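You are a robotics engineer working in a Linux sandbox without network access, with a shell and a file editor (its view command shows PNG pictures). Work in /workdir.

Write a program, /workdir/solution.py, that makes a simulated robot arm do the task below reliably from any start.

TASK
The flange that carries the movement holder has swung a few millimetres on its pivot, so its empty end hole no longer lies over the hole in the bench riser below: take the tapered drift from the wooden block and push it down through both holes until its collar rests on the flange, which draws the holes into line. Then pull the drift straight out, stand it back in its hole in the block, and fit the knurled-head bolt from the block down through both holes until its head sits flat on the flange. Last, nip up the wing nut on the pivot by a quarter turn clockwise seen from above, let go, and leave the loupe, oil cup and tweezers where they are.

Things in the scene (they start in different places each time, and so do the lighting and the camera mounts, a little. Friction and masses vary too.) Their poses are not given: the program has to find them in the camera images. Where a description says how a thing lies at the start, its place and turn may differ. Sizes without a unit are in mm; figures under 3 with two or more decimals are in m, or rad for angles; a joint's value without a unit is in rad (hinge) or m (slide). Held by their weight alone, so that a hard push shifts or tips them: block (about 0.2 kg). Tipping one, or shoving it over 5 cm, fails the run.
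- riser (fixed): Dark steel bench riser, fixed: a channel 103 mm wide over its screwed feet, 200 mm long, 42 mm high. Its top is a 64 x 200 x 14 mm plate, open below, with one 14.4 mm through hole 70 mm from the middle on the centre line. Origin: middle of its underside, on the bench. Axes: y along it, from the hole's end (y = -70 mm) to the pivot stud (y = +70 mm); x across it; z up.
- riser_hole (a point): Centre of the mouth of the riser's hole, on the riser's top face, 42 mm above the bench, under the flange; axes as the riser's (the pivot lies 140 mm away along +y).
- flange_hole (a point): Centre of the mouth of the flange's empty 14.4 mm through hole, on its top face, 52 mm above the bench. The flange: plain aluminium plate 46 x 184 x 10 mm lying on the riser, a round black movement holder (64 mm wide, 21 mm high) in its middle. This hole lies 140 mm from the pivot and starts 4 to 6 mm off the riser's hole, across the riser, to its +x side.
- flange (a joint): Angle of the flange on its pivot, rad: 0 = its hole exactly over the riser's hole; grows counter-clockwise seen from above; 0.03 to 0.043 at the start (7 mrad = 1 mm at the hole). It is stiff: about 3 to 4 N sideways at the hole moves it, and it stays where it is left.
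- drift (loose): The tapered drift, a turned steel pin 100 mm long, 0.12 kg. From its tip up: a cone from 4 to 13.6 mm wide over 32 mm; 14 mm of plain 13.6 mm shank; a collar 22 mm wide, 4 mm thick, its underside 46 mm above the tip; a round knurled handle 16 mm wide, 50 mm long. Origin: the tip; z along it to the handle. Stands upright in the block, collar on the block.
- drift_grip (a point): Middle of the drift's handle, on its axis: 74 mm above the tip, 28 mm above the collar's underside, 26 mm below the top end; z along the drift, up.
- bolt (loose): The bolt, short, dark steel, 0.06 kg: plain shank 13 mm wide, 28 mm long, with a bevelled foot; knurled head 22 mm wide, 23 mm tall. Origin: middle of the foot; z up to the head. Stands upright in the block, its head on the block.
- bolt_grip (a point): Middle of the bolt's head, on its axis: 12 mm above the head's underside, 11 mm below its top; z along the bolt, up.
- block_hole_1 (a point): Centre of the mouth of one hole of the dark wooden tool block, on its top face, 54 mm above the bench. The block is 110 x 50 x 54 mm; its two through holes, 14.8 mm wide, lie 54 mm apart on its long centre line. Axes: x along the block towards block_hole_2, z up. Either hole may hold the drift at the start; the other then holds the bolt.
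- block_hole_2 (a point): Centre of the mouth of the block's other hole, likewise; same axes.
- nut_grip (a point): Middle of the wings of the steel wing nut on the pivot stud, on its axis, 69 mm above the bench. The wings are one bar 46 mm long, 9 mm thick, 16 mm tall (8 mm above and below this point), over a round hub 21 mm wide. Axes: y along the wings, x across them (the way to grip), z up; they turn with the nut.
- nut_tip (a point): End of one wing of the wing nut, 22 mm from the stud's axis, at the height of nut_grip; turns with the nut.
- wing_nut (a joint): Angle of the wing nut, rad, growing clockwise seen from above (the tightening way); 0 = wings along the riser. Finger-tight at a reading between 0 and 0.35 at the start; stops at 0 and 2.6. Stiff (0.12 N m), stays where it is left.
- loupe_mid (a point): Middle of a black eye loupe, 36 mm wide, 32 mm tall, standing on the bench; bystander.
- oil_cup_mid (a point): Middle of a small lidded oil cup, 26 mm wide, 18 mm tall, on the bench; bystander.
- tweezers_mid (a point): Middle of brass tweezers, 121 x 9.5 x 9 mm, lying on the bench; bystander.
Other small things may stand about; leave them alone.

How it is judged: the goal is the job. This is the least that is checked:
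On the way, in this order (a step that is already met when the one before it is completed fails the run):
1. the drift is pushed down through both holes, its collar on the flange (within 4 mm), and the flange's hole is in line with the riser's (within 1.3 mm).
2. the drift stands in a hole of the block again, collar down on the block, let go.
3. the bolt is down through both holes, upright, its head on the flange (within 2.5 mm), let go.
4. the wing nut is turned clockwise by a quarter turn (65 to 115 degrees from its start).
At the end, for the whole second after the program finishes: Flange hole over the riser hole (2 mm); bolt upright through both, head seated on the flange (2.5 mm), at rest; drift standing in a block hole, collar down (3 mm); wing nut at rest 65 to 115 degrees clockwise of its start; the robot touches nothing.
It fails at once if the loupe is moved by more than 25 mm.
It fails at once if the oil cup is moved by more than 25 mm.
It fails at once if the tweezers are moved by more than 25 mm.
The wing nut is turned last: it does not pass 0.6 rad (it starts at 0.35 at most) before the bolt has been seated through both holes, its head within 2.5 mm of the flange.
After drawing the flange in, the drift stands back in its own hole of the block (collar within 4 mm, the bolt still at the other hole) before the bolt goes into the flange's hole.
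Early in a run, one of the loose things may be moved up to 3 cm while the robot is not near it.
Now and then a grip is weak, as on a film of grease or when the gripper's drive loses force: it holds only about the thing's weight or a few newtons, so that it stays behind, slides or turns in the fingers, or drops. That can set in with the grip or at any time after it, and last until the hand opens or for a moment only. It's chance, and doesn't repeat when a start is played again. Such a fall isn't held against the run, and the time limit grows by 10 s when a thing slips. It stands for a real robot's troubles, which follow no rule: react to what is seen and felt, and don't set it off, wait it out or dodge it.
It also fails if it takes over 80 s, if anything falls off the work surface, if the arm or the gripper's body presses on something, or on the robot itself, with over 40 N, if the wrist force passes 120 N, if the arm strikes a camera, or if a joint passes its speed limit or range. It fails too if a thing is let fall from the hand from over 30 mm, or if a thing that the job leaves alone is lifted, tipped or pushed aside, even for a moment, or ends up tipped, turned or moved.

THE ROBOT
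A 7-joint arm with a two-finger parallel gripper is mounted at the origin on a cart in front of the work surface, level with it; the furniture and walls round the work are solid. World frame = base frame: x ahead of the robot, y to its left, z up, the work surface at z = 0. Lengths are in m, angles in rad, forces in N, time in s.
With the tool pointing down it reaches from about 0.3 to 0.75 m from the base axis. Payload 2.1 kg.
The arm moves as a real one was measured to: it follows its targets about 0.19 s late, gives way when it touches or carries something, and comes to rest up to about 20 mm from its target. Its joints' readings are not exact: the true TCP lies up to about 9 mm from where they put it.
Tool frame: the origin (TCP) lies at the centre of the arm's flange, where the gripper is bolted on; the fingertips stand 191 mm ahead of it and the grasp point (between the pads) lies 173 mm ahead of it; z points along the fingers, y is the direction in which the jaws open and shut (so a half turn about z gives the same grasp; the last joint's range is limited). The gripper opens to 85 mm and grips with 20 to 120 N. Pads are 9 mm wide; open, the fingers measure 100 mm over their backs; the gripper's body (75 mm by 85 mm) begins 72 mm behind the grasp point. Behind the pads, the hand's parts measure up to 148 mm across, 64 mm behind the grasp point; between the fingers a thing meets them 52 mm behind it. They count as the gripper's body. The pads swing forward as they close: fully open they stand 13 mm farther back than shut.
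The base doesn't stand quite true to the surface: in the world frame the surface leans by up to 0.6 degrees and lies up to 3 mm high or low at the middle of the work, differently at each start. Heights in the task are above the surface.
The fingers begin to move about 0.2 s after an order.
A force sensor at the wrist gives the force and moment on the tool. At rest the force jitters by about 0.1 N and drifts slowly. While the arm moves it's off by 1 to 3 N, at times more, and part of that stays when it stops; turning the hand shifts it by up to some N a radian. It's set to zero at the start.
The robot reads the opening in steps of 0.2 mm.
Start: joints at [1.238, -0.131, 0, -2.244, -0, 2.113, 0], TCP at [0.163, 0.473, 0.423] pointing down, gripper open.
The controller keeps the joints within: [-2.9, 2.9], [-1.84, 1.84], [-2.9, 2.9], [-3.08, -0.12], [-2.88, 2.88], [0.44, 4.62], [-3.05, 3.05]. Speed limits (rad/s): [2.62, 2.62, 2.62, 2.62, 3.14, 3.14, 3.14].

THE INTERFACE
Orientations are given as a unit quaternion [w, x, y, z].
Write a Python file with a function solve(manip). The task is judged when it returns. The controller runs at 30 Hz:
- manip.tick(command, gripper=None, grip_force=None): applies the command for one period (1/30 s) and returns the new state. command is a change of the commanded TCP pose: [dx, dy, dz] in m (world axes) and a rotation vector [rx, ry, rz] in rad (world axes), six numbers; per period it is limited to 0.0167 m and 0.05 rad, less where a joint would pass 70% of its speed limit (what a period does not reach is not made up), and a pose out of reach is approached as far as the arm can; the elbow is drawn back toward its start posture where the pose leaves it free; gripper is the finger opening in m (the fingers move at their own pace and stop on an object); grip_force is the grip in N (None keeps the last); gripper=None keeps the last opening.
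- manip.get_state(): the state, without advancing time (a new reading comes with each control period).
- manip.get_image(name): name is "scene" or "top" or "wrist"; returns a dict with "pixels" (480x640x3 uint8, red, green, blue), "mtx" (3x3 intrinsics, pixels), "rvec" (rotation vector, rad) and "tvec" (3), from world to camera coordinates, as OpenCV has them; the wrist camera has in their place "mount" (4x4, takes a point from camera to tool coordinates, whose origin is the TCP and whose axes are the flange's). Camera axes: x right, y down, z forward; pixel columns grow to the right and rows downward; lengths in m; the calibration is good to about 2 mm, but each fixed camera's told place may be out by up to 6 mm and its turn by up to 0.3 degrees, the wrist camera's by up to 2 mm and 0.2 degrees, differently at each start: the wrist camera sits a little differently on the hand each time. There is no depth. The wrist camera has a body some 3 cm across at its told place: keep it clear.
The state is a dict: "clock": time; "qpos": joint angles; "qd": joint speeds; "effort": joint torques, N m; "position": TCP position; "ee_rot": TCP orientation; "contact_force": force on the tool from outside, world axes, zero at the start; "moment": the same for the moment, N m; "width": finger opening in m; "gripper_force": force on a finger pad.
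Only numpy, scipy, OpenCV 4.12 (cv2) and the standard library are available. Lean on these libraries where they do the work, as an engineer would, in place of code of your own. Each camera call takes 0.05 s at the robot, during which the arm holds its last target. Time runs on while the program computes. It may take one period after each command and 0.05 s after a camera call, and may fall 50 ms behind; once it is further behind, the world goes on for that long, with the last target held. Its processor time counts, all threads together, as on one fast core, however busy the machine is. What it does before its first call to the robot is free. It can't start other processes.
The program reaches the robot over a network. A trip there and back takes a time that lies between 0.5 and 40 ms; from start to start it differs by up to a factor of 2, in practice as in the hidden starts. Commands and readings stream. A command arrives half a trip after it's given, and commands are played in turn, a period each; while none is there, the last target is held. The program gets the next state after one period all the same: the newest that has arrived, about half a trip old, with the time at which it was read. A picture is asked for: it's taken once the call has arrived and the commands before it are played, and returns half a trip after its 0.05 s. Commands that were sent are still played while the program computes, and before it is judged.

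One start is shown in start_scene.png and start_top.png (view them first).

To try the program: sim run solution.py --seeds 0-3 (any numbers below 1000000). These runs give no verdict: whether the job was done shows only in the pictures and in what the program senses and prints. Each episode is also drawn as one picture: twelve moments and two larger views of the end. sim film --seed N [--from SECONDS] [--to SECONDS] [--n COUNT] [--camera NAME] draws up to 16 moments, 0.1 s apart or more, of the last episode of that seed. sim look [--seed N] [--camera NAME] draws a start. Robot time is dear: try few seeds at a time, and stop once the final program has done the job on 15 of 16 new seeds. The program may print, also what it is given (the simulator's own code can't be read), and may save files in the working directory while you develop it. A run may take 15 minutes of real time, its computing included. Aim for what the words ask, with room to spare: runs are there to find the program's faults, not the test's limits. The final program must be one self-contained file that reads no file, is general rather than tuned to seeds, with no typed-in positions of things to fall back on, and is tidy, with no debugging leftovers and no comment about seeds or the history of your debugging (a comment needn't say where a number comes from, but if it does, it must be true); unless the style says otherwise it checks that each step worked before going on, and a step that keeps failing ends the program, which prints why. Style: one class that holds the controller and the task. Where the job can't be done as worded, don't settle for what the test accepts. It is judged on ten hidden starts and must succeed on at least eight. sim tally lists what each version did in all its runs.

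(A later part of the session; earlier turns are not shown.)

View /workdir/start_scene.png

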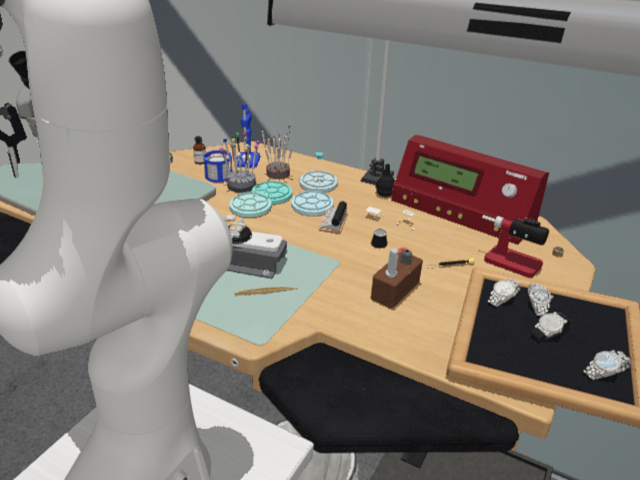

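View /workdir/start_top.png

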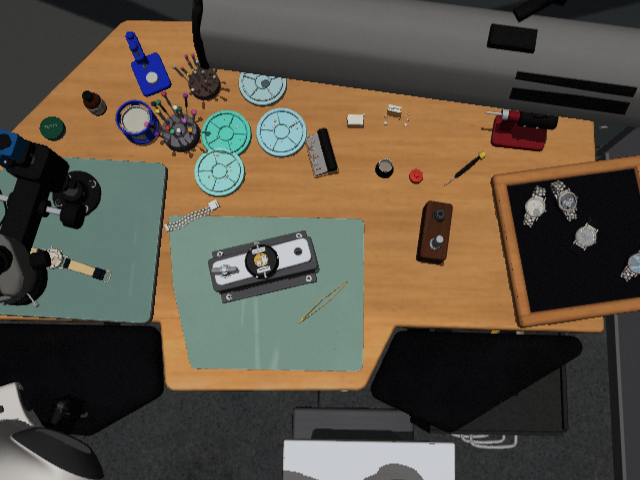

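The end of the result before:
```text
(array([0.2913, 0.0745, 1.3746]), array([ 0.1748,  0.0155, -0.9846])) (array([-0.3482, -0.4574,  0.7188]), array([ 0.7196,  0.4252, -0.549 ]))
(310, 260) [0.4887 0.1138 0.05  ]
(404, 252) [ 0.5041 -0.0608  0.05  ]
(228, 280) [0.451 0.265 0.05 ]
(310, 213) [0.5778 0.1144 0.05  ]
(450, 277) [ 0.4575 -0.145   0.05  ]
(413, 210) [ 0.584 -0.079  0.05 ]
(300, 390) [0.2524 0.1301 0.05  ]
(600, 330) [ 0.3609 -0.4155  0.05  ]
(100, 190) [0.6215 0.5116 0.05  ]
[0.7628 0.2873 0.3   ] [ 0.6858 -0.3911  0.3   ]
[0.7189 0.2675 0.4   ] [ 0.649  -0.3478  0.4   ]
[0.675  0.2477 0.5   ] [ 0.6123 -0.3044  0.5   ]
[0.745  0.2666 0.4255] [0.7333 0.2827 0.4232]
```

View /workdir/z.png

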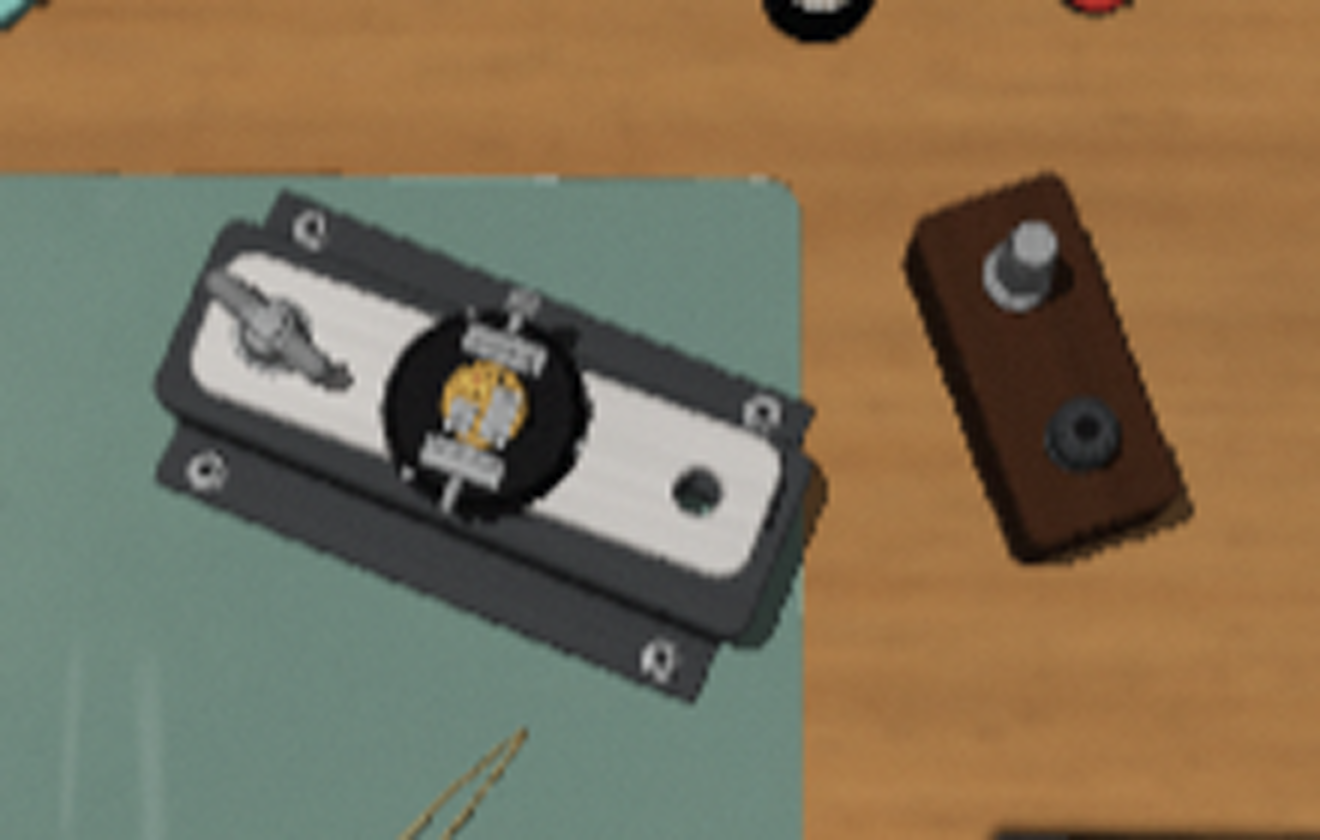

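```bash
cd /workdir; cat > p1.py <<'E'
import numpy as np, pickle, time
from scipy.spatial.transform import Rotation as Ro
def down(y): return Ro.from_euler('z',y)*Ro.from_euler('x',np.pi)
def solve(m):
    s=m.get_state(); L=[];I=[]
    st=dict(p=s['position'].copy(),R=Ro.from_quat(s['ee_rot'],scalar_first=True))
    def tick(p,R,g=None):
        s=m.tick(np.r_[p-st['p'],(R*st['R'].inv()).as_rotvec()],gripper=g); st['p']=p;st['R']=R
        L.append(dict(s,cp=p,cq=R.as_quat()))
    def mv(p,y,T,w,g=None):
        p=np.array(p);p0,R0=st['p'],st['R'];rv=(down(y)*R0.inv()).as_rotvec();n=max(1,int(T*30))
        for i in range(1,n+1):
            u=i/n;u=u*u*(3-2*u);tick(p0+(p-p0)*u,Ro.from_rotvec(rv*u)*R0,g)
        for i in range(int(w*30)):tick(p,st['R'],g)
    def im(): I.append((m.get_image('wrist'),m.get_state()))
    mv([.49,.11,.38],0,2,1.5);im()
    mv([.51,-.06,.38],0,1,1.5);im()
    mv([.535,-.055,.33],0,.6,1.2,.04);im()
    mv([.535,-.055,.33],0,.1,1.2,.016);im()
    mv([.535,-.055,.33],0,.1,1,.0);im()
    # slow ramps
    for ax in range(3):
        p=st['p'].copy();d=np.eye(3)[ax]*.02
        for i in range(60):tick(p+d*(i+1)/60,st['R'],.04)
        for i in range(60):tick(p+d*(1-(i+1)/60),st['R'])
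    mv([.46,.05,.33],0,1,1.2);im()
    mv([.46,.05,.29],0,.6,1.2);im()
    mv([.52,.175,.32],1,1.3,1.2);im()
    pickle.dump((L,I),open('d/p1.pkl','wb'))
E
sim run p1.py --seeds 0; cat > plot.py <<'E'
import cv2,numpy as np
def plot(t,rows,fn,W=1700,H=230):
    out=[]
    cols=[(0,0,220),(0,150,0),(220,0,0),(0,0,0),(200,0,200),(0,170,200),(120,120,120)]
    for name,Y in rows:
        Y=np.array(Y,float).reshape(len(t),-1);im=np.full((H,W,3),255,np.uint8)
        lo,hi=np.nanmin(Y),np.nanmax(Y)+1e-9
        fx=lambda x:60+(x-t[0])/(t[-1]-t[0])*(W-70);fy=lambda y:H-15-(y-lo)/(hi-lo)*(H-30)
        stp=10**np.floor(np.log10((hi-lo)/2.5));stp*=1 if (hi-lo)/stp<8 else 2 if (hi-lo)/stp<16 else 5
        for v in np.arange(np.ceil(lo/stp)*stp,hi,stp):
            cv2.line(im,(60,int(fy(v))),(W,int(fy(v))),(215,215,215));cv2.putText(im,'%.4g'%round(v,6),(2,int(fy(v))+4),0,.4,(0,0,0))
        for v in np.arange(np.ceil(t[0]),t[-1],1 if t[-1]-t[0]<40 else 2):
            cv2.line(im,(int(fx(v)),0),(int(fx(v)),H),(215,215,215));cv2.putText(im,'%d'%v,(int(fx(v)),H-3),0,.4,(0,0,0))
        for k in range(Y.shape[1]):cv2.polylines(im,[np.c_[fx(np.array(t)),fy(Y[:,k])].astype(np.int32)],False,cols[k],1,cv2.LINE_AA)
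        cv2.putText(im,name,(70,14),0,.5,(0,0,0));out.append(im)
    cv2.imwrite(fn,np.vstack(out))
E
cat > a1.py <<'E'
import pickle,numpy as np,cv2
from plot import plot
from scipy.spatial.transform import Rotation as Ro
L,I=pickle.load(open('d/p1.pkl','rb'))
g=lambda k:np.array([l[k] for l in L])
t=g('clock');P=g('position');C=g('cp')
er=(Ro.from_quat(g('ee_rot'),scalar_first=True)*Ro.from_quat(g('cq')).inv()).as_rotvec()
k=np.argmin(abs(t-10))
plot(t,[('err mm',np.clip((P-C)*1e3,-25,25)),('pos',np.clip(np.c_[P-P[k],C-P[k]]*1e3,-10,30)),('rot deg',np.clip(np.degrees(er),-3,3)),('F',g('contact_force')),('w',g('width')*1e3)],'z.png')
ims=[i[0]['pixels'][...,::-1] for i in I];ims.append(ims[0]*0)
cv2.imwrite('m0.png',np.vstack([np.hstack(ims[k:k+3]) for k in (0,3,6)]))
E
python3 a1.py
```

View /workdir/z.png

View /workdir/m0.png

```text
seed 0: ran (30.55 s)
  peaks (forces smoothed over 0.04 s; joint_speed as a share of its limit): {'wrist_N': 1.15, 'joint_speed': 0.27}
seed 0 drawn, picture: /workdir/pics/film_3_0.png
1 run
```

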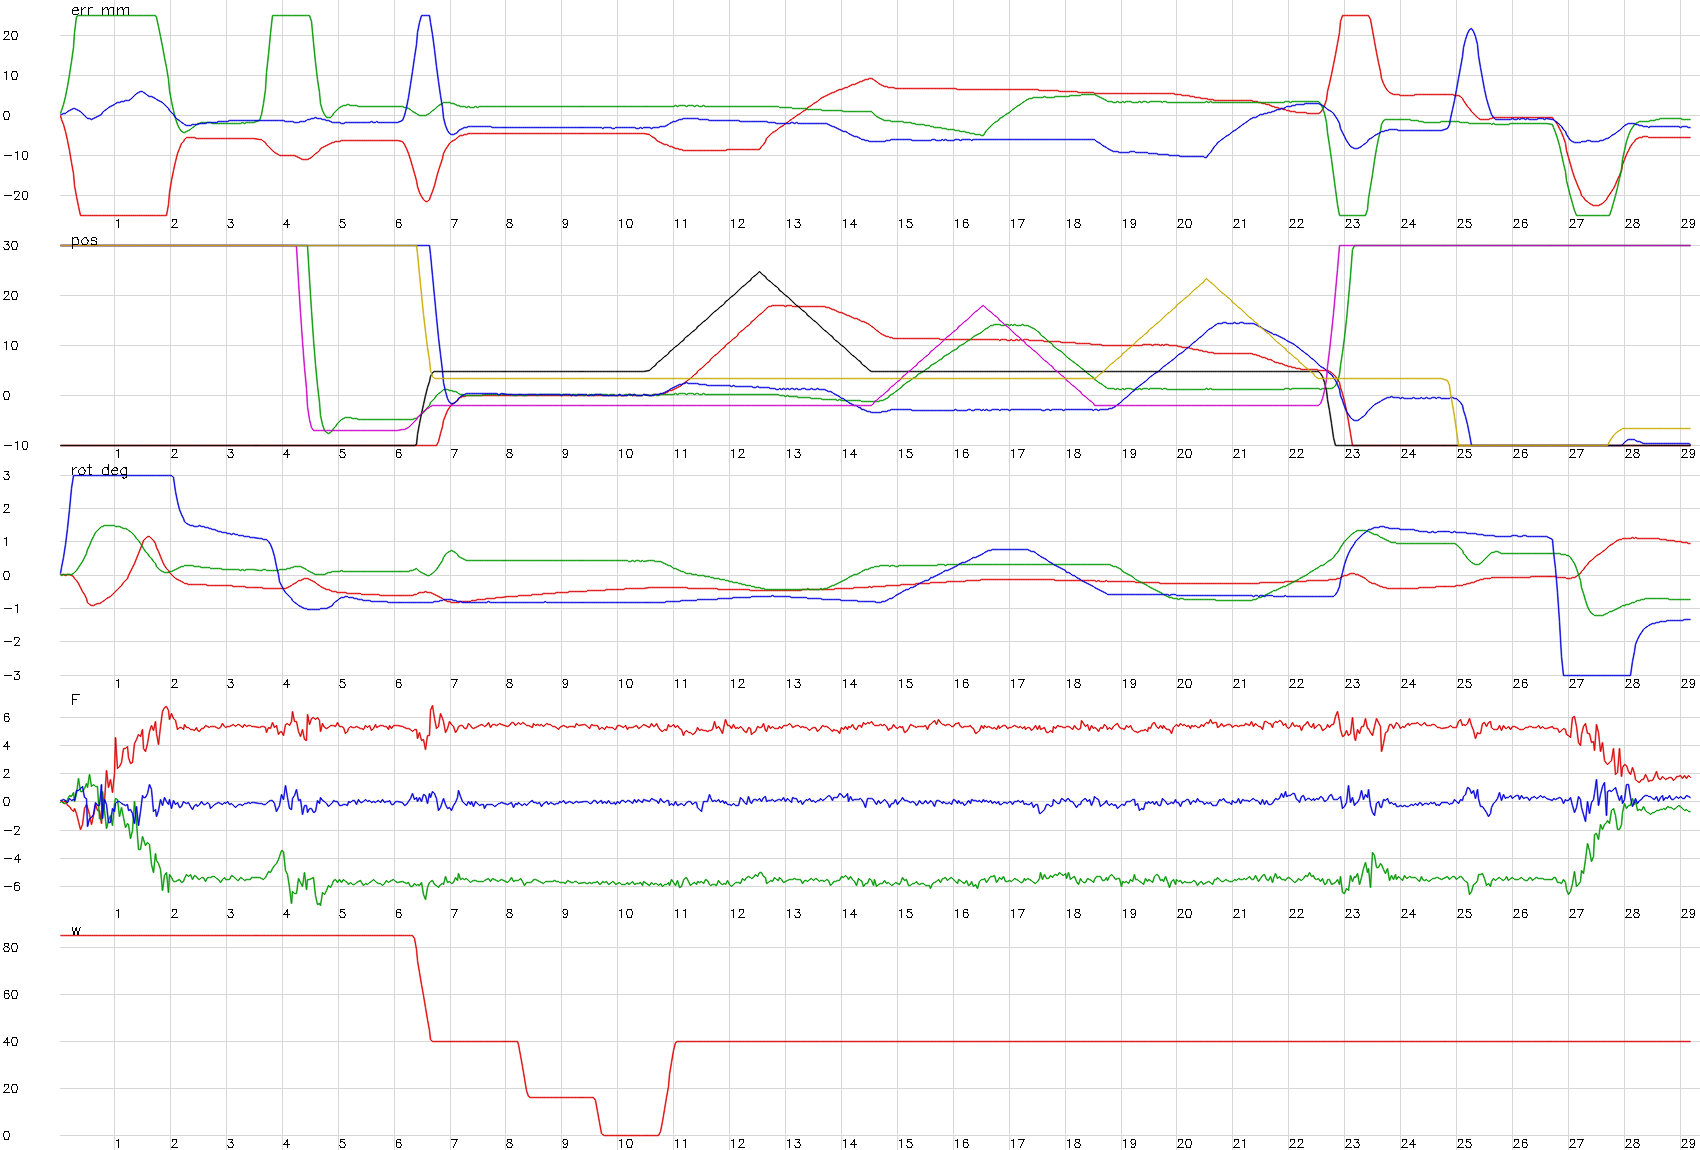

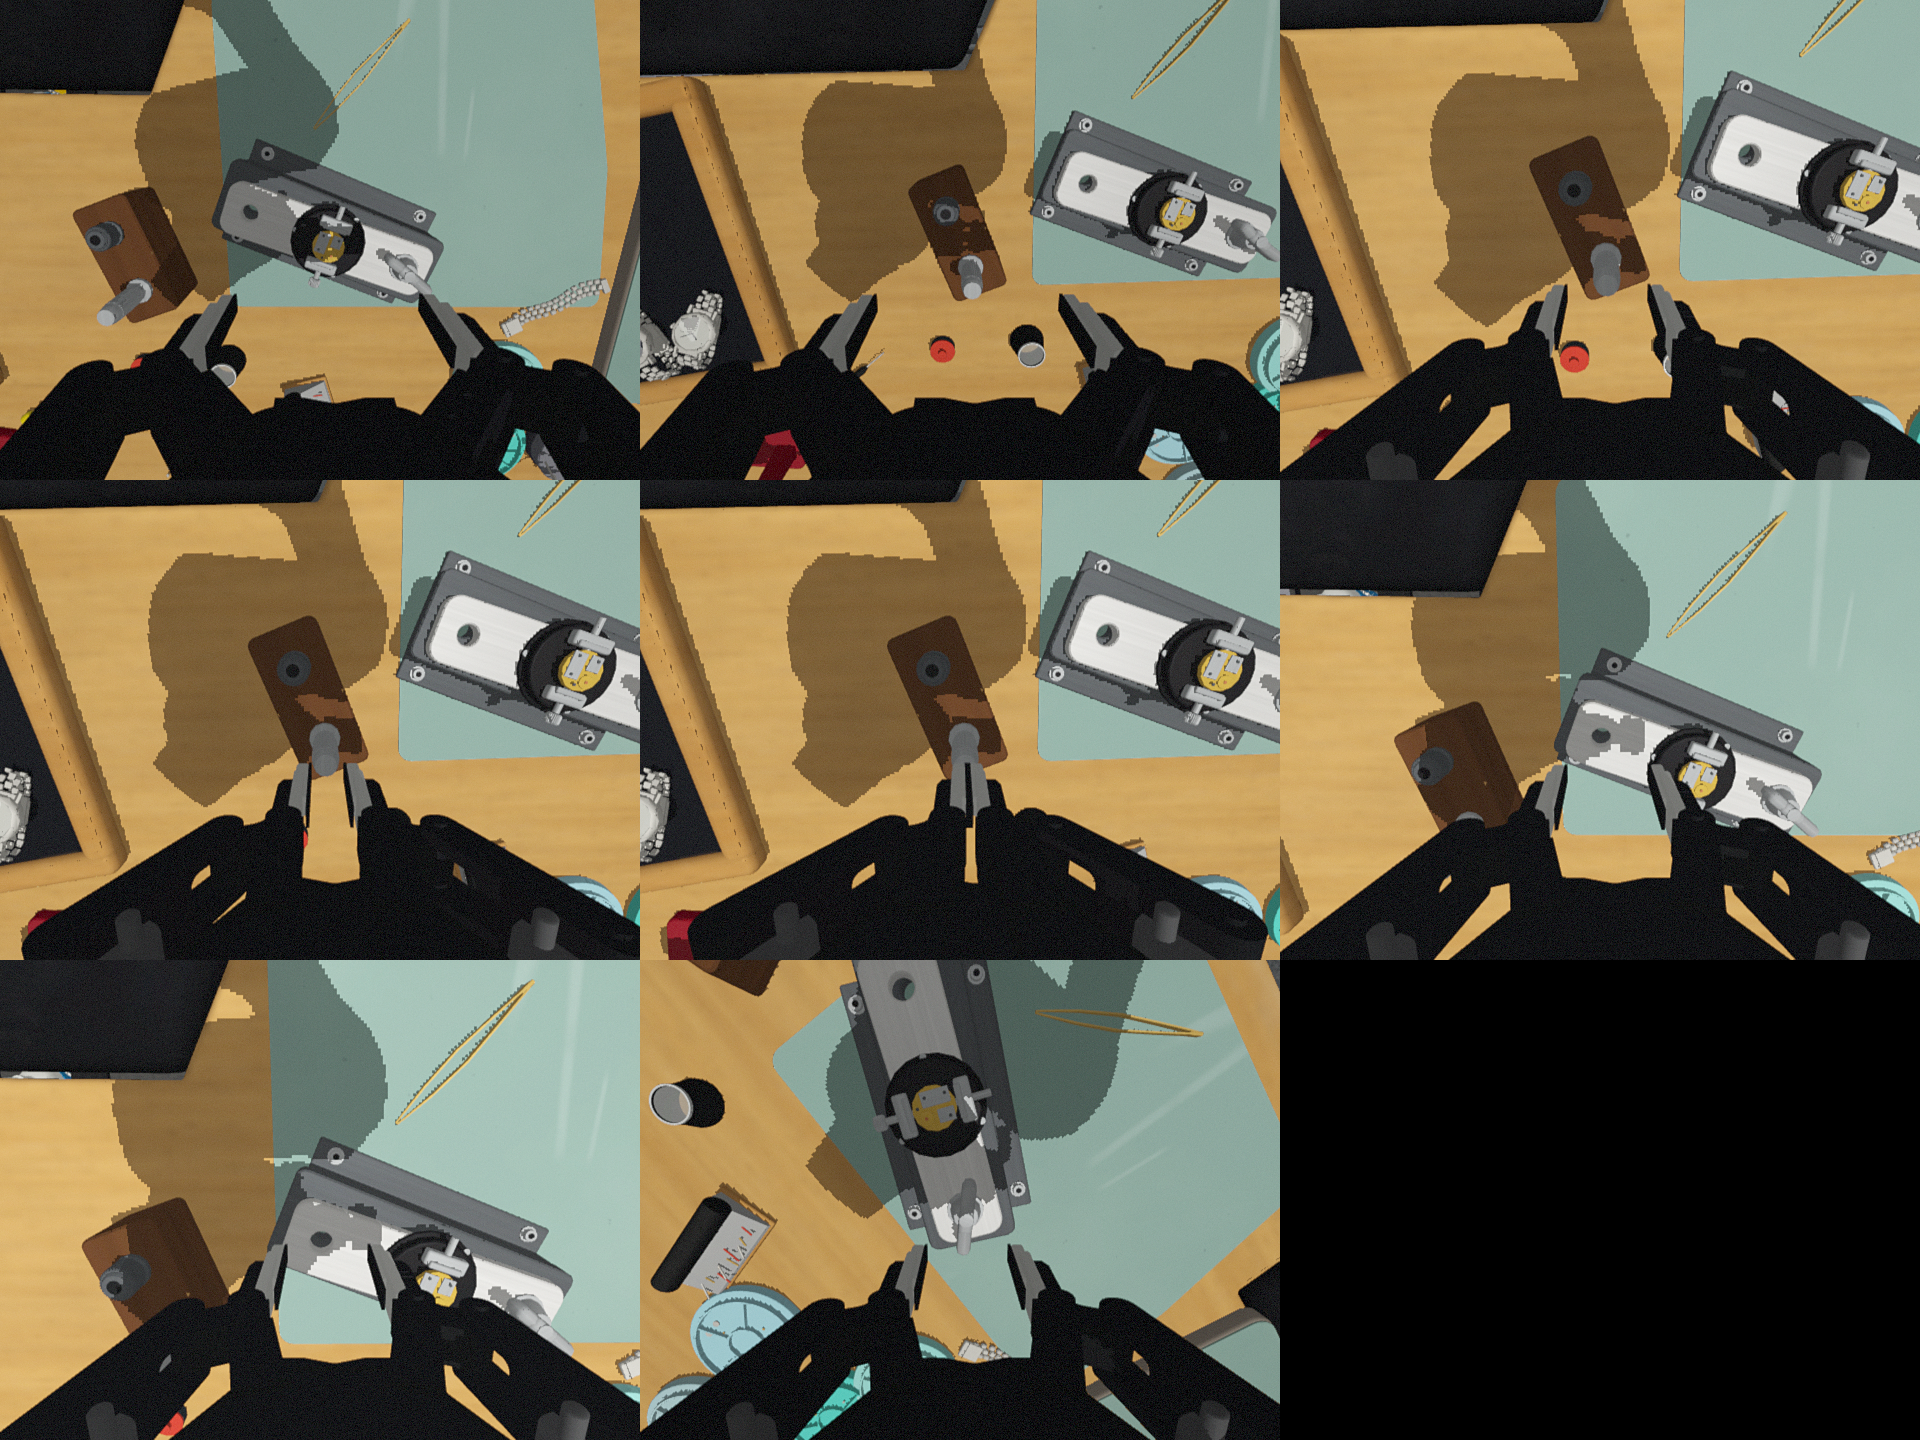

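```bash
cd /workdir; cat > kin.py <<'E'
import numpy as np
DH=[(0,.333,0),(0,0,-np.pi/2),(0,.316,np.pi/2),(.0825,0,np.pi/2),(-.0825,.384,-np.pi/2),(0,0,np.pi/2),(.088,.107,np.pi/2)]
def fk(q):
    T=np.eye(4);F=[]
    for (a,d,al),t in zip(DH,q):
        c,s,ca,sa=np.cos(t),np.sin(t),np.cos(al),np.sin(al)
        T=T@np.array([[c,-s,0,a],[s*ca,c*ca,-sa,-d*sa],[s*sa,c*sa,ca,d*ca],[0,0,0,1]]);F.append(T)
    J=np.array([np.r_[np.cross(f[:3,2],T[:3,3]-f[:3,3]),f[:3,2]] for f in F]).T
    return T,J
E
cat > a2.py <<'E'
import pickle,numpy as np,cv2
from plot import plot
from kin import fk
from scipy.spatial.transform import Rotation as Ro
np.set_printoptions(precision=4,suppress=True)
L,I=pickle.load(open('d/p1.pkl','rb'))
g=lambda k:np.array([l[k] for l in L])
t=g('clock');P=g('position');C=g('cp');Q=g('qpos')
print(fk(Q[300])[0],P[300],Ro.from_quat(L[300]['ee_rot'],scalar_first=True).as_matrix(),Q[300])
er=(Ro.from_quat(g('cq'))*Ro.from_quat(g('ee_rot'),scalar_first=True).inv()).as_rotvec()
E=np.array([np.linalg.pinv(fk(q)[1])@np.r_[c-p,e] for q,c,p,e in zip(Q,C,P,er)])
k=(t>7)&(t<22.4)
dq=(Q-Q[300])*1e3
plot(t[k],[('e 2 4 6',E[k][:,[1,3,5]]*1e3),('q 2 4 6',dq[k][:,[1,3,5]]),('eff',(g('effort')-g('effort')[300])[k][:,[1,3,5]]),('e 1 3 5 7',E[k][:,[0,2,4,6]]*1e3),('q',dq[k][:,[0,2,4,6]]),('eff',(g('effort'))[k][:,[0,2,4,6]])],'z.png')
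E
python3 a2.py
cat > p2.py <<'E'
import numpy as np, pickle, time
from scipy.spatial.transform import Rotation as Ro
DH=[(0,.333,0),(0,0,-np.pi/2),(0,.316,np.pi/2),(.0825,0,np.pi/2),(-.0825,.384,-np.pi/2),(0,0,np.pi/2),(.088,.107,np.pi/2)]
def down(y): return Ro.from_euler('z',y)*Ro.from_euler('x',np.pi)
def solve(m):
    s=m.get_state(); L=[];I=[]
    st=dict(p=s['position'].copy(),R=Ro.from_quat(s['ee_rot'],scalar_first=True))
    def tick(p,R,g=None):
        s=m.tick(np.r_[p-st['p'],(R*st['R'].inv()).as_rotvec()],gripper=g); st['p']=p;st['R']=R
        L.append(dict(s,cp=p,cq=R.as_quat()))
    def mv(p,y,T,w,g=None):
        p=np.array(p);p0,R0=st['p'],st['R'];rv=(down(y)*R0.inv()).as_rotvec();n=max(1,int(T*30))
        for i in range(1,n+1):
            u=i/n;u=u*u*(3-2*u);tick(p0+(p-p0)*u,Ro.from_rotvec(rv*u)*R0,g)
        for i in range(int(w*30)):tick(p,st['R'],g)
    mv([.49,.0,.34],0,2,1)
    p=st['p'].copy();R=st['R']
    for ax in range(6):
        for a in (1,2,0,-1,0):
            d=np.eye(6)[ax]*(.008 if ax<3 else .022)*a
            for i in range(14):tick(p+d[:3],Ro.from_rotvec(d[3:])*R)
    pickle.dump((L,I),open('d/p2.pkl','wb'))
E
sim run p2.py --seeds 1
```

View /workdir/z.png

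```text
[[ 0.9999 -0.0143 -0.0074  0.5304]
 [-0.0143 -0.9999 -0.0071 -0.053 ]
 [-0.0073  0.0072 -0.9999  0.3268]
 [ 0.      0.      0.      1.    ]] [ 0.5304 -0.053   0.3268] [[ 0.9999 -0.0143 -0.0074]
 [-0.0143 -0.9999 -0.0071]
 [-0.0073  0.0072 -0.9999]] [-0.0317  0.092  -0.0679 -2.2419 -0.0021  2.327  -0.0836]
seed 1: ran (18.32 s)
  peaks (forces smoothed over 0.04 s; joint_speed as a share of its limit): {'wrist_N': 1.34, 'joint_speed': 0.26}
seed 1 drawn, picture: /workdir/pics/film_4_1.png
1 run
```

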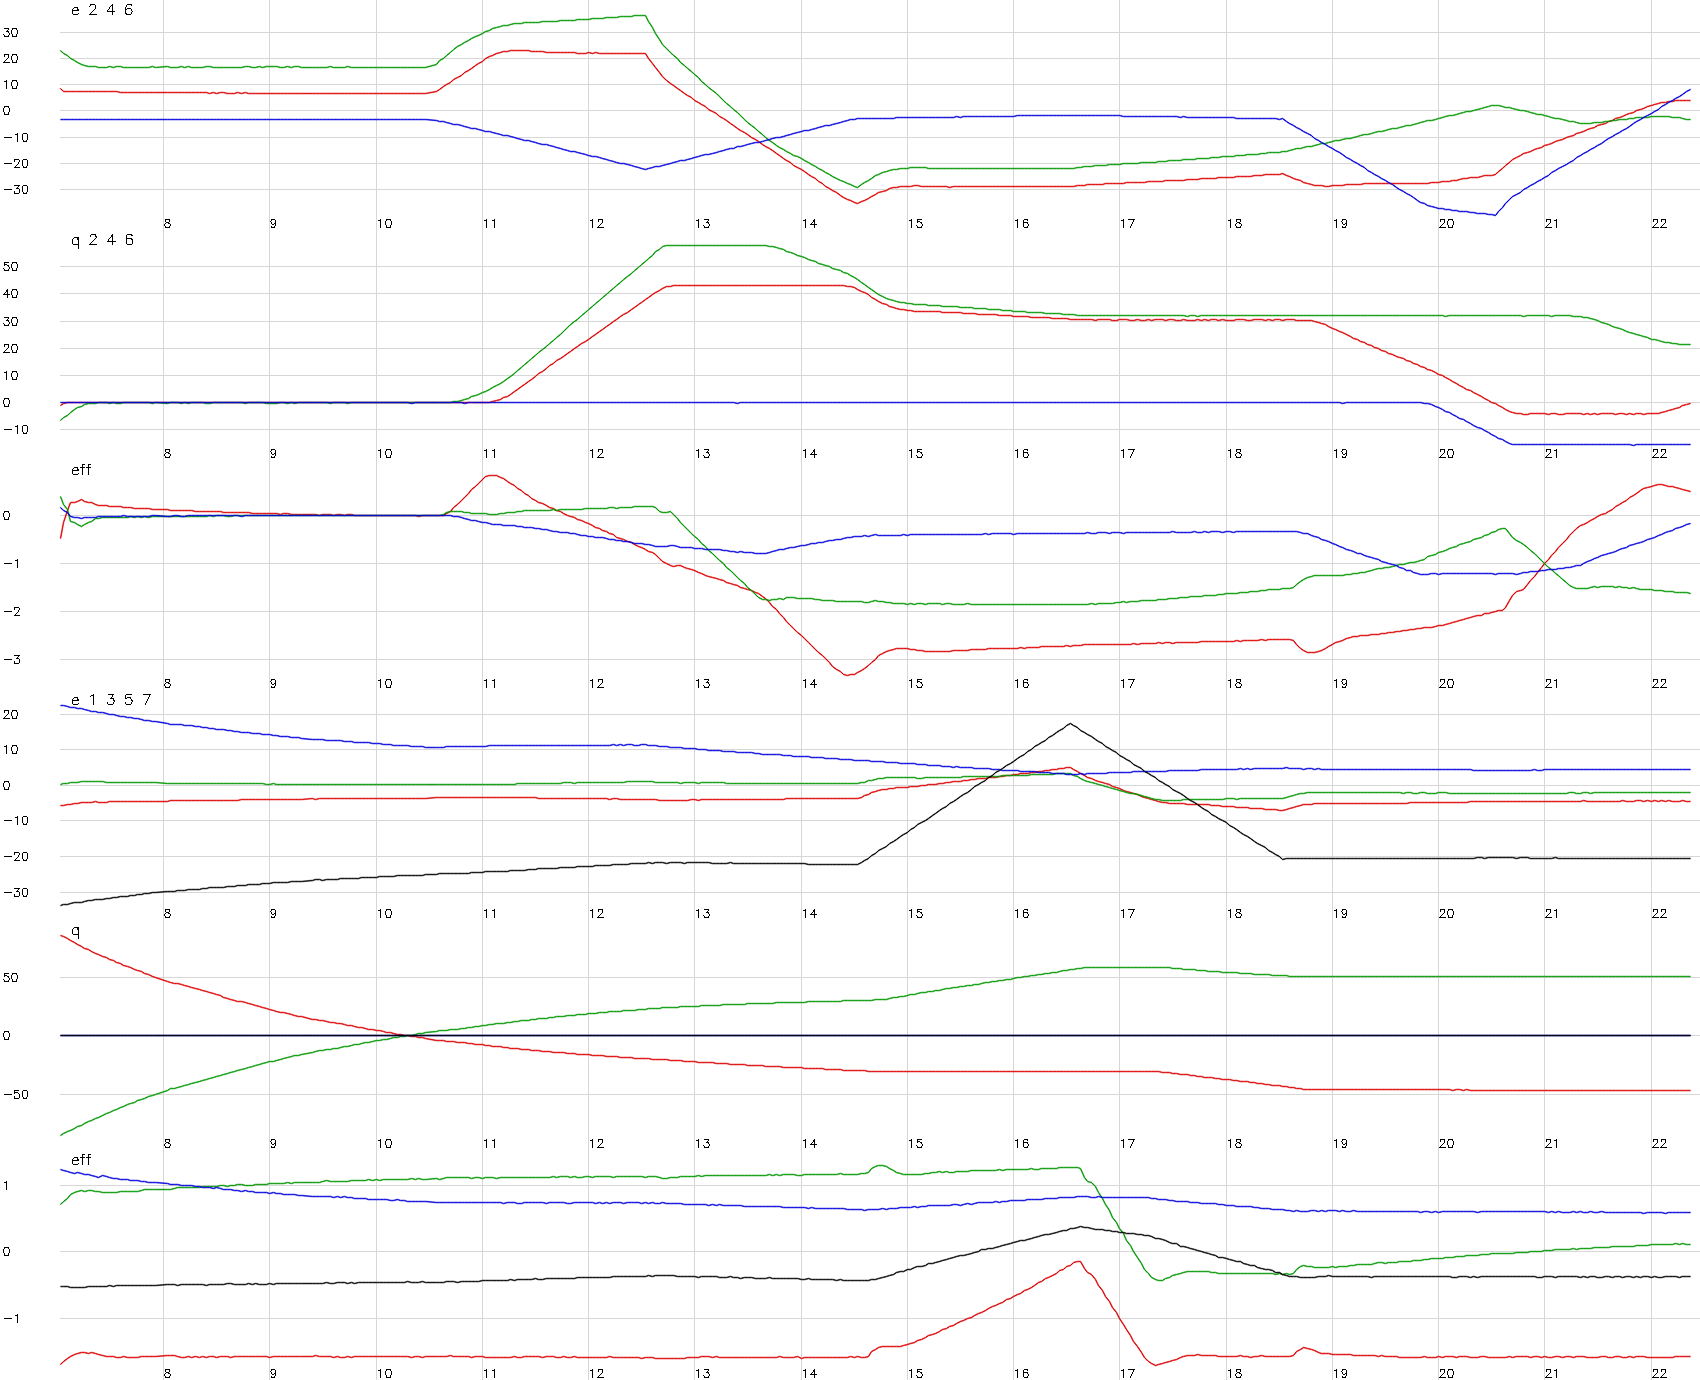

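```bash
cd /workdir; cat > a3.py <<'E'
import pickle,numpy as np,cv2
from plot import plot
from kin import fk
from scipy.spatial.transform import Rotation as Ro
from scipy.optimize import least_squares
np.set_printoptions(precision=3,suppress=True,linewidth=150)
L,I=pickle.load(open('d/p2.pkl','rb'))
g=lambda k:np.array([l[k] for l in L])
t=g('clock');P=g('position');C=g('cp');Q=g('qpos');CQ=Ro.from_quat(g('cq'))
print(np.diff(t)[:10],t[:3])
q0=np.array([1.238,-0.131,0,-2.244,0,2.113,0])
def ikrun(gain):
    q=q0.copy();out=[]
    for c,r in zip(C,CQ):
        for it in range(3):
            T,J=fk(q);Ji=np.linalg.pinv(J)
            q=q+Ji@np.r_[c-T[:3,3],(r*Ro.from_matrix(T[:3,:3]).inv()).as_rotvec()]+(it==0)*gain*(np.eye(7)-Ji@J)@(q0-q)
        out.append(q)
    return np.array(out)
best=min((np.std((ikrun(gn)-Q)[90:,0]),gn) for gn in (.01,.015,.02,.03,.05));print(best)
QC=ikrun(best[1])
Js=np.array([fk(q)[1] for q in Q])
Kx=np.array([400,400,400,15,15,15.]);Kxd=np.array([37,37,37,2,2,2.]);Kq=np.array([40,30,50,25,35,25,10.]);Kqd=np.array([4,6,5,5,3,2,1.])
QD=g('qd');EF=g('effort')
k=t>3
def pred(x,dl):
    qc=np.array([np.interp(t-dl,t,QC[:,j]) for j in range(7)]).T
    Kx,Kxd=np.repeat(x[:2],3),np.repeat(x[2:4],3)
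    return np.einsum('nij,i,nik,nk->nj',Js,Kx,Js,qc-Q)+x[4:11]*(qc-Q)-np.einsum('nij,i,nik,nk->nj',Js,Kxd,Js,QD)-x[11:18]*QD
A=np.c_[np.ones(len(t)),Q-Q[100]][k]
def res(x,dl):
    r=(EF-pred(x,dl))[k];return (r-A@np.linalg.lstsq(A,r,rcond=None)[0]).ravel()
x0=np.r_[400,15,37,2,Kq,Kqd]
for dl in (0,.02,.033,.05,.067,.083,.1,.12):
    s=least_squares(res,x0,args=(dl,));print(dl,res(x0,dl).std(),s.fun.std(),s.x)
k=(t>2.9)&(t<10)
plot(t[k],[('pos',np.c_[P-C[89],C-C[89]][k]*1e3),('eff',(EF-EF[89])[k]),('pred',(pred(x0,.05)-pred(x0,.05)[89])[k]),('q',(Q-Q[89])[k][:,[1,3,4,5,6]]*1e3),('qd',QD[k])],'z.png')
E
python3 a3.py
```

View /workdir/z.png

```text
[0.033 0.033 0.033 0.033 0.033 0.033 0.033 0.033 0.033 0.033] [0.025 0.058 0.092]
(np.float64(0.08052711638517543), 0.05)
0 0.4409024019621951 0.262034010742536 [136.195   7.151 -12.908   1.711 -17.245   9.122  -7.177  19.43    9.013  15.203   6.936   6.755  -8.054   3.163  -3.97   -3.581  -2.673  -1.461]
0.02 0.3864459676764529 0.24510854352043943 [164.377   8.401  -7.107   1.721 -14.165  11.017  -3.485  23.112  10.061  17.385   7.572   6.152  -5.565   2.916  -2.465  -3.169  -1.558  -0.931]
0.033 0.3804657193534269 0.2408379597623565 [170.489   8.615  -5.759   1.73  -12.511  10.544  -2.886  22.877  10.094  17.656   7.57    6.129  -5.325   2.647  -2.404  -3.142  -1.406  -0.88 ]
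0.05 0.31879434098608683 0.21480227707054225 [210.357  10.166   2.65    1.746  -4.957  12.956   4.314  27.862  11.272  20.23    8.104   5.523  -2.02    2.407  -0.405  -2.666  -0.119  -0.339]
0.067 0.29852534289801985 0.20094044955494667 [228.047  10.747   6.545   1.766   0.897  12.702   7.295  28.844  11.513  21.023   8.088   5.52   -1.069   1.909   0.159  -2.551   0.277  -0.225]
0.083 0.21336363625861954 0.14028648654484563 [300.842  13.235  22.49    1.794  25.747  15.305  25.234  36.838  12.865  24.412   8.364   5.265   3.861   1.715   3.28   -1.936   1.993   0.401]
0.1 0.1774821025910642 0.09419823344183766 [335.089  14.253  30.241   1.817  44.759  14.333  33.284  39.362  13.138  25.499   8.157   5.91    5.171   0.969   4.444  -1.766   2.551   0.532]
0.12 0.21770181463811925 0.15644976567896388 [354.649  14.255  32.648   1.708  65.636  11.442  26.287  37.531  12.384  24.671   7.858   7.162   4.366  -2.92    2.835  -2.589   0.972  -0.009]
```

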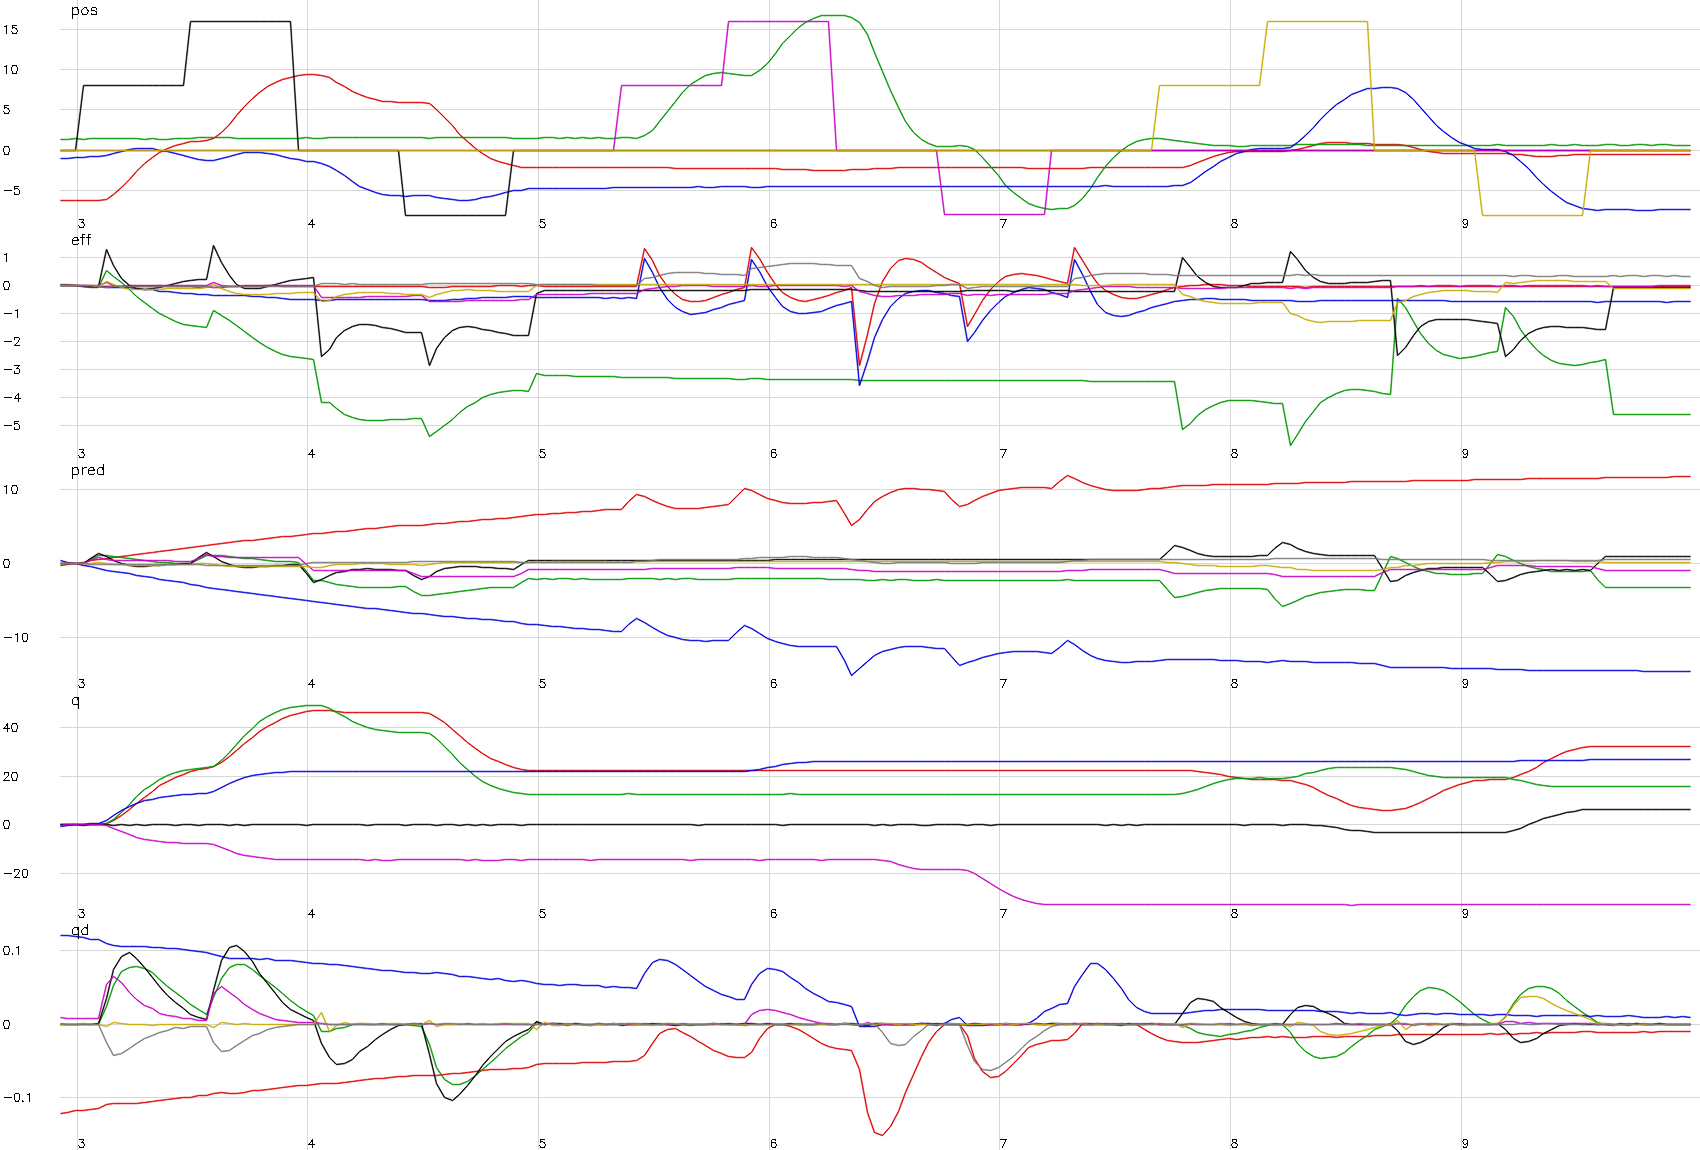

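```bash
cd /workdir; which gcc cc g++; cat > a4.py <<'E'
import pickle,numpy as np,cv2
from plot import plot
from kin import fk
from scipy.spatial.transform import Rotation as Ro
from scipy.optimize import least_squares
np.set_printoptions(precision=3,suppress=True,linewidth=170)
q0=np.array([1.238,-0.131,0,-2.244,0,2.113,0])
for fn in ('p2','p1'):
  L,I=pickle.load(open('d/%s.pkl'%fn,'rb'))
  g=lambda k:np.array([l[k] for l in L])
  t=g('clock');P=g('position');C=g('cp');Q=g('qpos');CQ=Ro.from_quat(g('cq'));QD=g('qd');EF=g('effort')
  def ikrun(gain):
    q=q0.copy();out=[]
    for c,r in zip(C,CQ):
        for it in range(3):
            T,J=fk(q);Ji=np.linalg.pinv(J)
            q=q+Ji@np.r_[c-T[:3,3],(r*Ro.from_matrix(T[:3,:3]).inv()).as_rotvec()]+(it==0)*gain*(np.eye(7)-Ji@J)[:,2]*(0-q[2])
        out.append(q)
    return np.array(out)
  r=[(np.std((ikrun(gn)-Q)[90:,0]),gn) for gn in (.02,.025,.03,.033,.04,.05)];print(r)
  QC=ikrun(min(r)[1])
  if fn=='p2':
    Js=np.array([fk(q)[1] for q in Q]);k=t>3
    def pred(x,dl=.1):
      qc=np.array([np.interp(t-dl,t,QC[:,j]) for j in range(7)]).T
      Kx,Kxd=np.repeat(x[:2],3),np.repeat(x[2:4],3)
      return np.einsum('nij,i,nik,nk->nj',Js,Kx,Js,qc-Q)+x[4:11]*(qc-Q)-np.einsum('nij,i,nik,nk->nj',Js,Kxd,Js,QD)-x[11:18]*QD
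    A=np.c_[np.ones(len(t)),Q-Q[100]][k]
    def res(x):
      r=(EF-pred(x))[k];return (r-A@np.linalg.lstsq(A,r,rcond=None)[0]).ravel()
    x0=np.r_[400,15,37,2,40,30,50,25,35,25,10,4,6,5,5,3,2,1.]
    s=least_squares(res,x0,loss='soft_l1',f_scale=.03);print(res(x0).std(),s.fun.std(),s.x)
    TAU=pred(x0);t2=t;QD2=QD
  Js=np.array([fk(q)[1] for q in Q]);TAU=pred(x0);QDD=np.gradient(QD,t,axis=0)
  for j in range(7):
    k=(abs(QD[:,j])>.008)&(t>2.2)
    A=np.c_[np.sign(QD[:,j]),np.ones(len(t)),QD[:,j],QDD[:,j],QDD[:,{0:2,2:0,1:3,3:1}.get(j,3)]][k]
    s=least_squares(lambda x:A@x-TAU[k,j],np.zeros(5),loss='soft_l1',f_scale=.05)
    print(j+1,k.sum(),(QD[k,j]>0).sum(),s.x,np.median(abs(s.fun)))
  if fn=='p1':plot(t,[('tau%d,qd'%(j+1),np.c_[np.clip(TAU[:,j],-2.5,2.5),np.clip(QD[:,j]*30,-2,2)]) for j in range(7)],'z.png',H=190)
E
python3 a4.py
```

View /workdir/z.png

```text
[(np.float64(0.010531096186585641), 0.02), (np.float64(0.007231157907334548), 0.025), (np.float64(0.020468880866611527), 0.03), (np.float64(0.02738312690788428), 0.033), (np.float64(0.04047188125835875), 0.04), (np.float64(0.05347243790479465), 0.05)]
0.03275812872043233 0.03094367115743553 [394.052  14.833  33.609   1.942  33.514  31.382  38.374  25.282  35.16   25.035  10.041   5.231   5.946   4.636   5.715   2.972   2.312   1.08 ]
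1 241 0 [-2.405 -3.934 -0.566  1.27   1.263] 0.0393870867991466
2 91 56 [ 1.134 -0.872  0.674  1.852 -0.874] 0.03276800983089112
3 231 231 [-0.884  2.407 -1.263  1.002  1.214] 0.04530437666235976
4 86 53 [ 0.968  0.716 -0.186  1.234 -0.773] 0.03549553099101188
5 86 68 [ 0.851 -0.113 -0.168  0.091  0.007] 0.013544396008878523
6 46 29 [ 0.719 -0.199  0.44   0.135  0.358] 0.019275248952293378
7 67 13 [ 0.547  0.019  0.043  0.06  -0.002] 0.00536499645083377
[(np.float64(0.012149110542286833), 0.02), (np.float64(0.024337955860199635), 0.025), (np.float64(0.037446163799876926), 0.03), (np.float64(0.04406417337936853), 0.033), (np.float64(0.056375607470141816), 0.04), (np.float64(0.06854770163744425), 0.05)]
1 470 157 [ 0.243  0.038 -2.661  1.286  1.08 ] 0.2162935424190388
2 272 171 [ 1.211 -1.024 -0.039  1.593 -0.448] 0.049095304401717985
3 483 370 [ 0.01   0.042 -3.399  1.018 -0.905] 0.4137688359505938
4 259 148 [ 0.926  0.729 -0.387  0.796 -0.667] 0.03253482301611543
5 61 57 [ 0.892 -0.244  2.346 -0.436  0.041] 0.010539970140125088
6 129 76 [ 0.742 -0.192  0.023 -0.052 -0.006] 0.01811228523968056
7 114 32 [ 0.56   0.047 -0.261  0.003 -0.021] 0.03474257828121091
which: no gcc in (/usr/local/sbin:/usr/local/bin:/usr/sbin:/usr/bin:/sbin:/bin)
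which: no cc in (/usr/local/sbin:/usr/local/bin:/usr/sbin:/usr/bin:/sbin:/bin)
which: no g++ in (/usr/local/sbin:/usr/local/bin:/usr/sbin:/usr/bin:/sbin:/bin)
```

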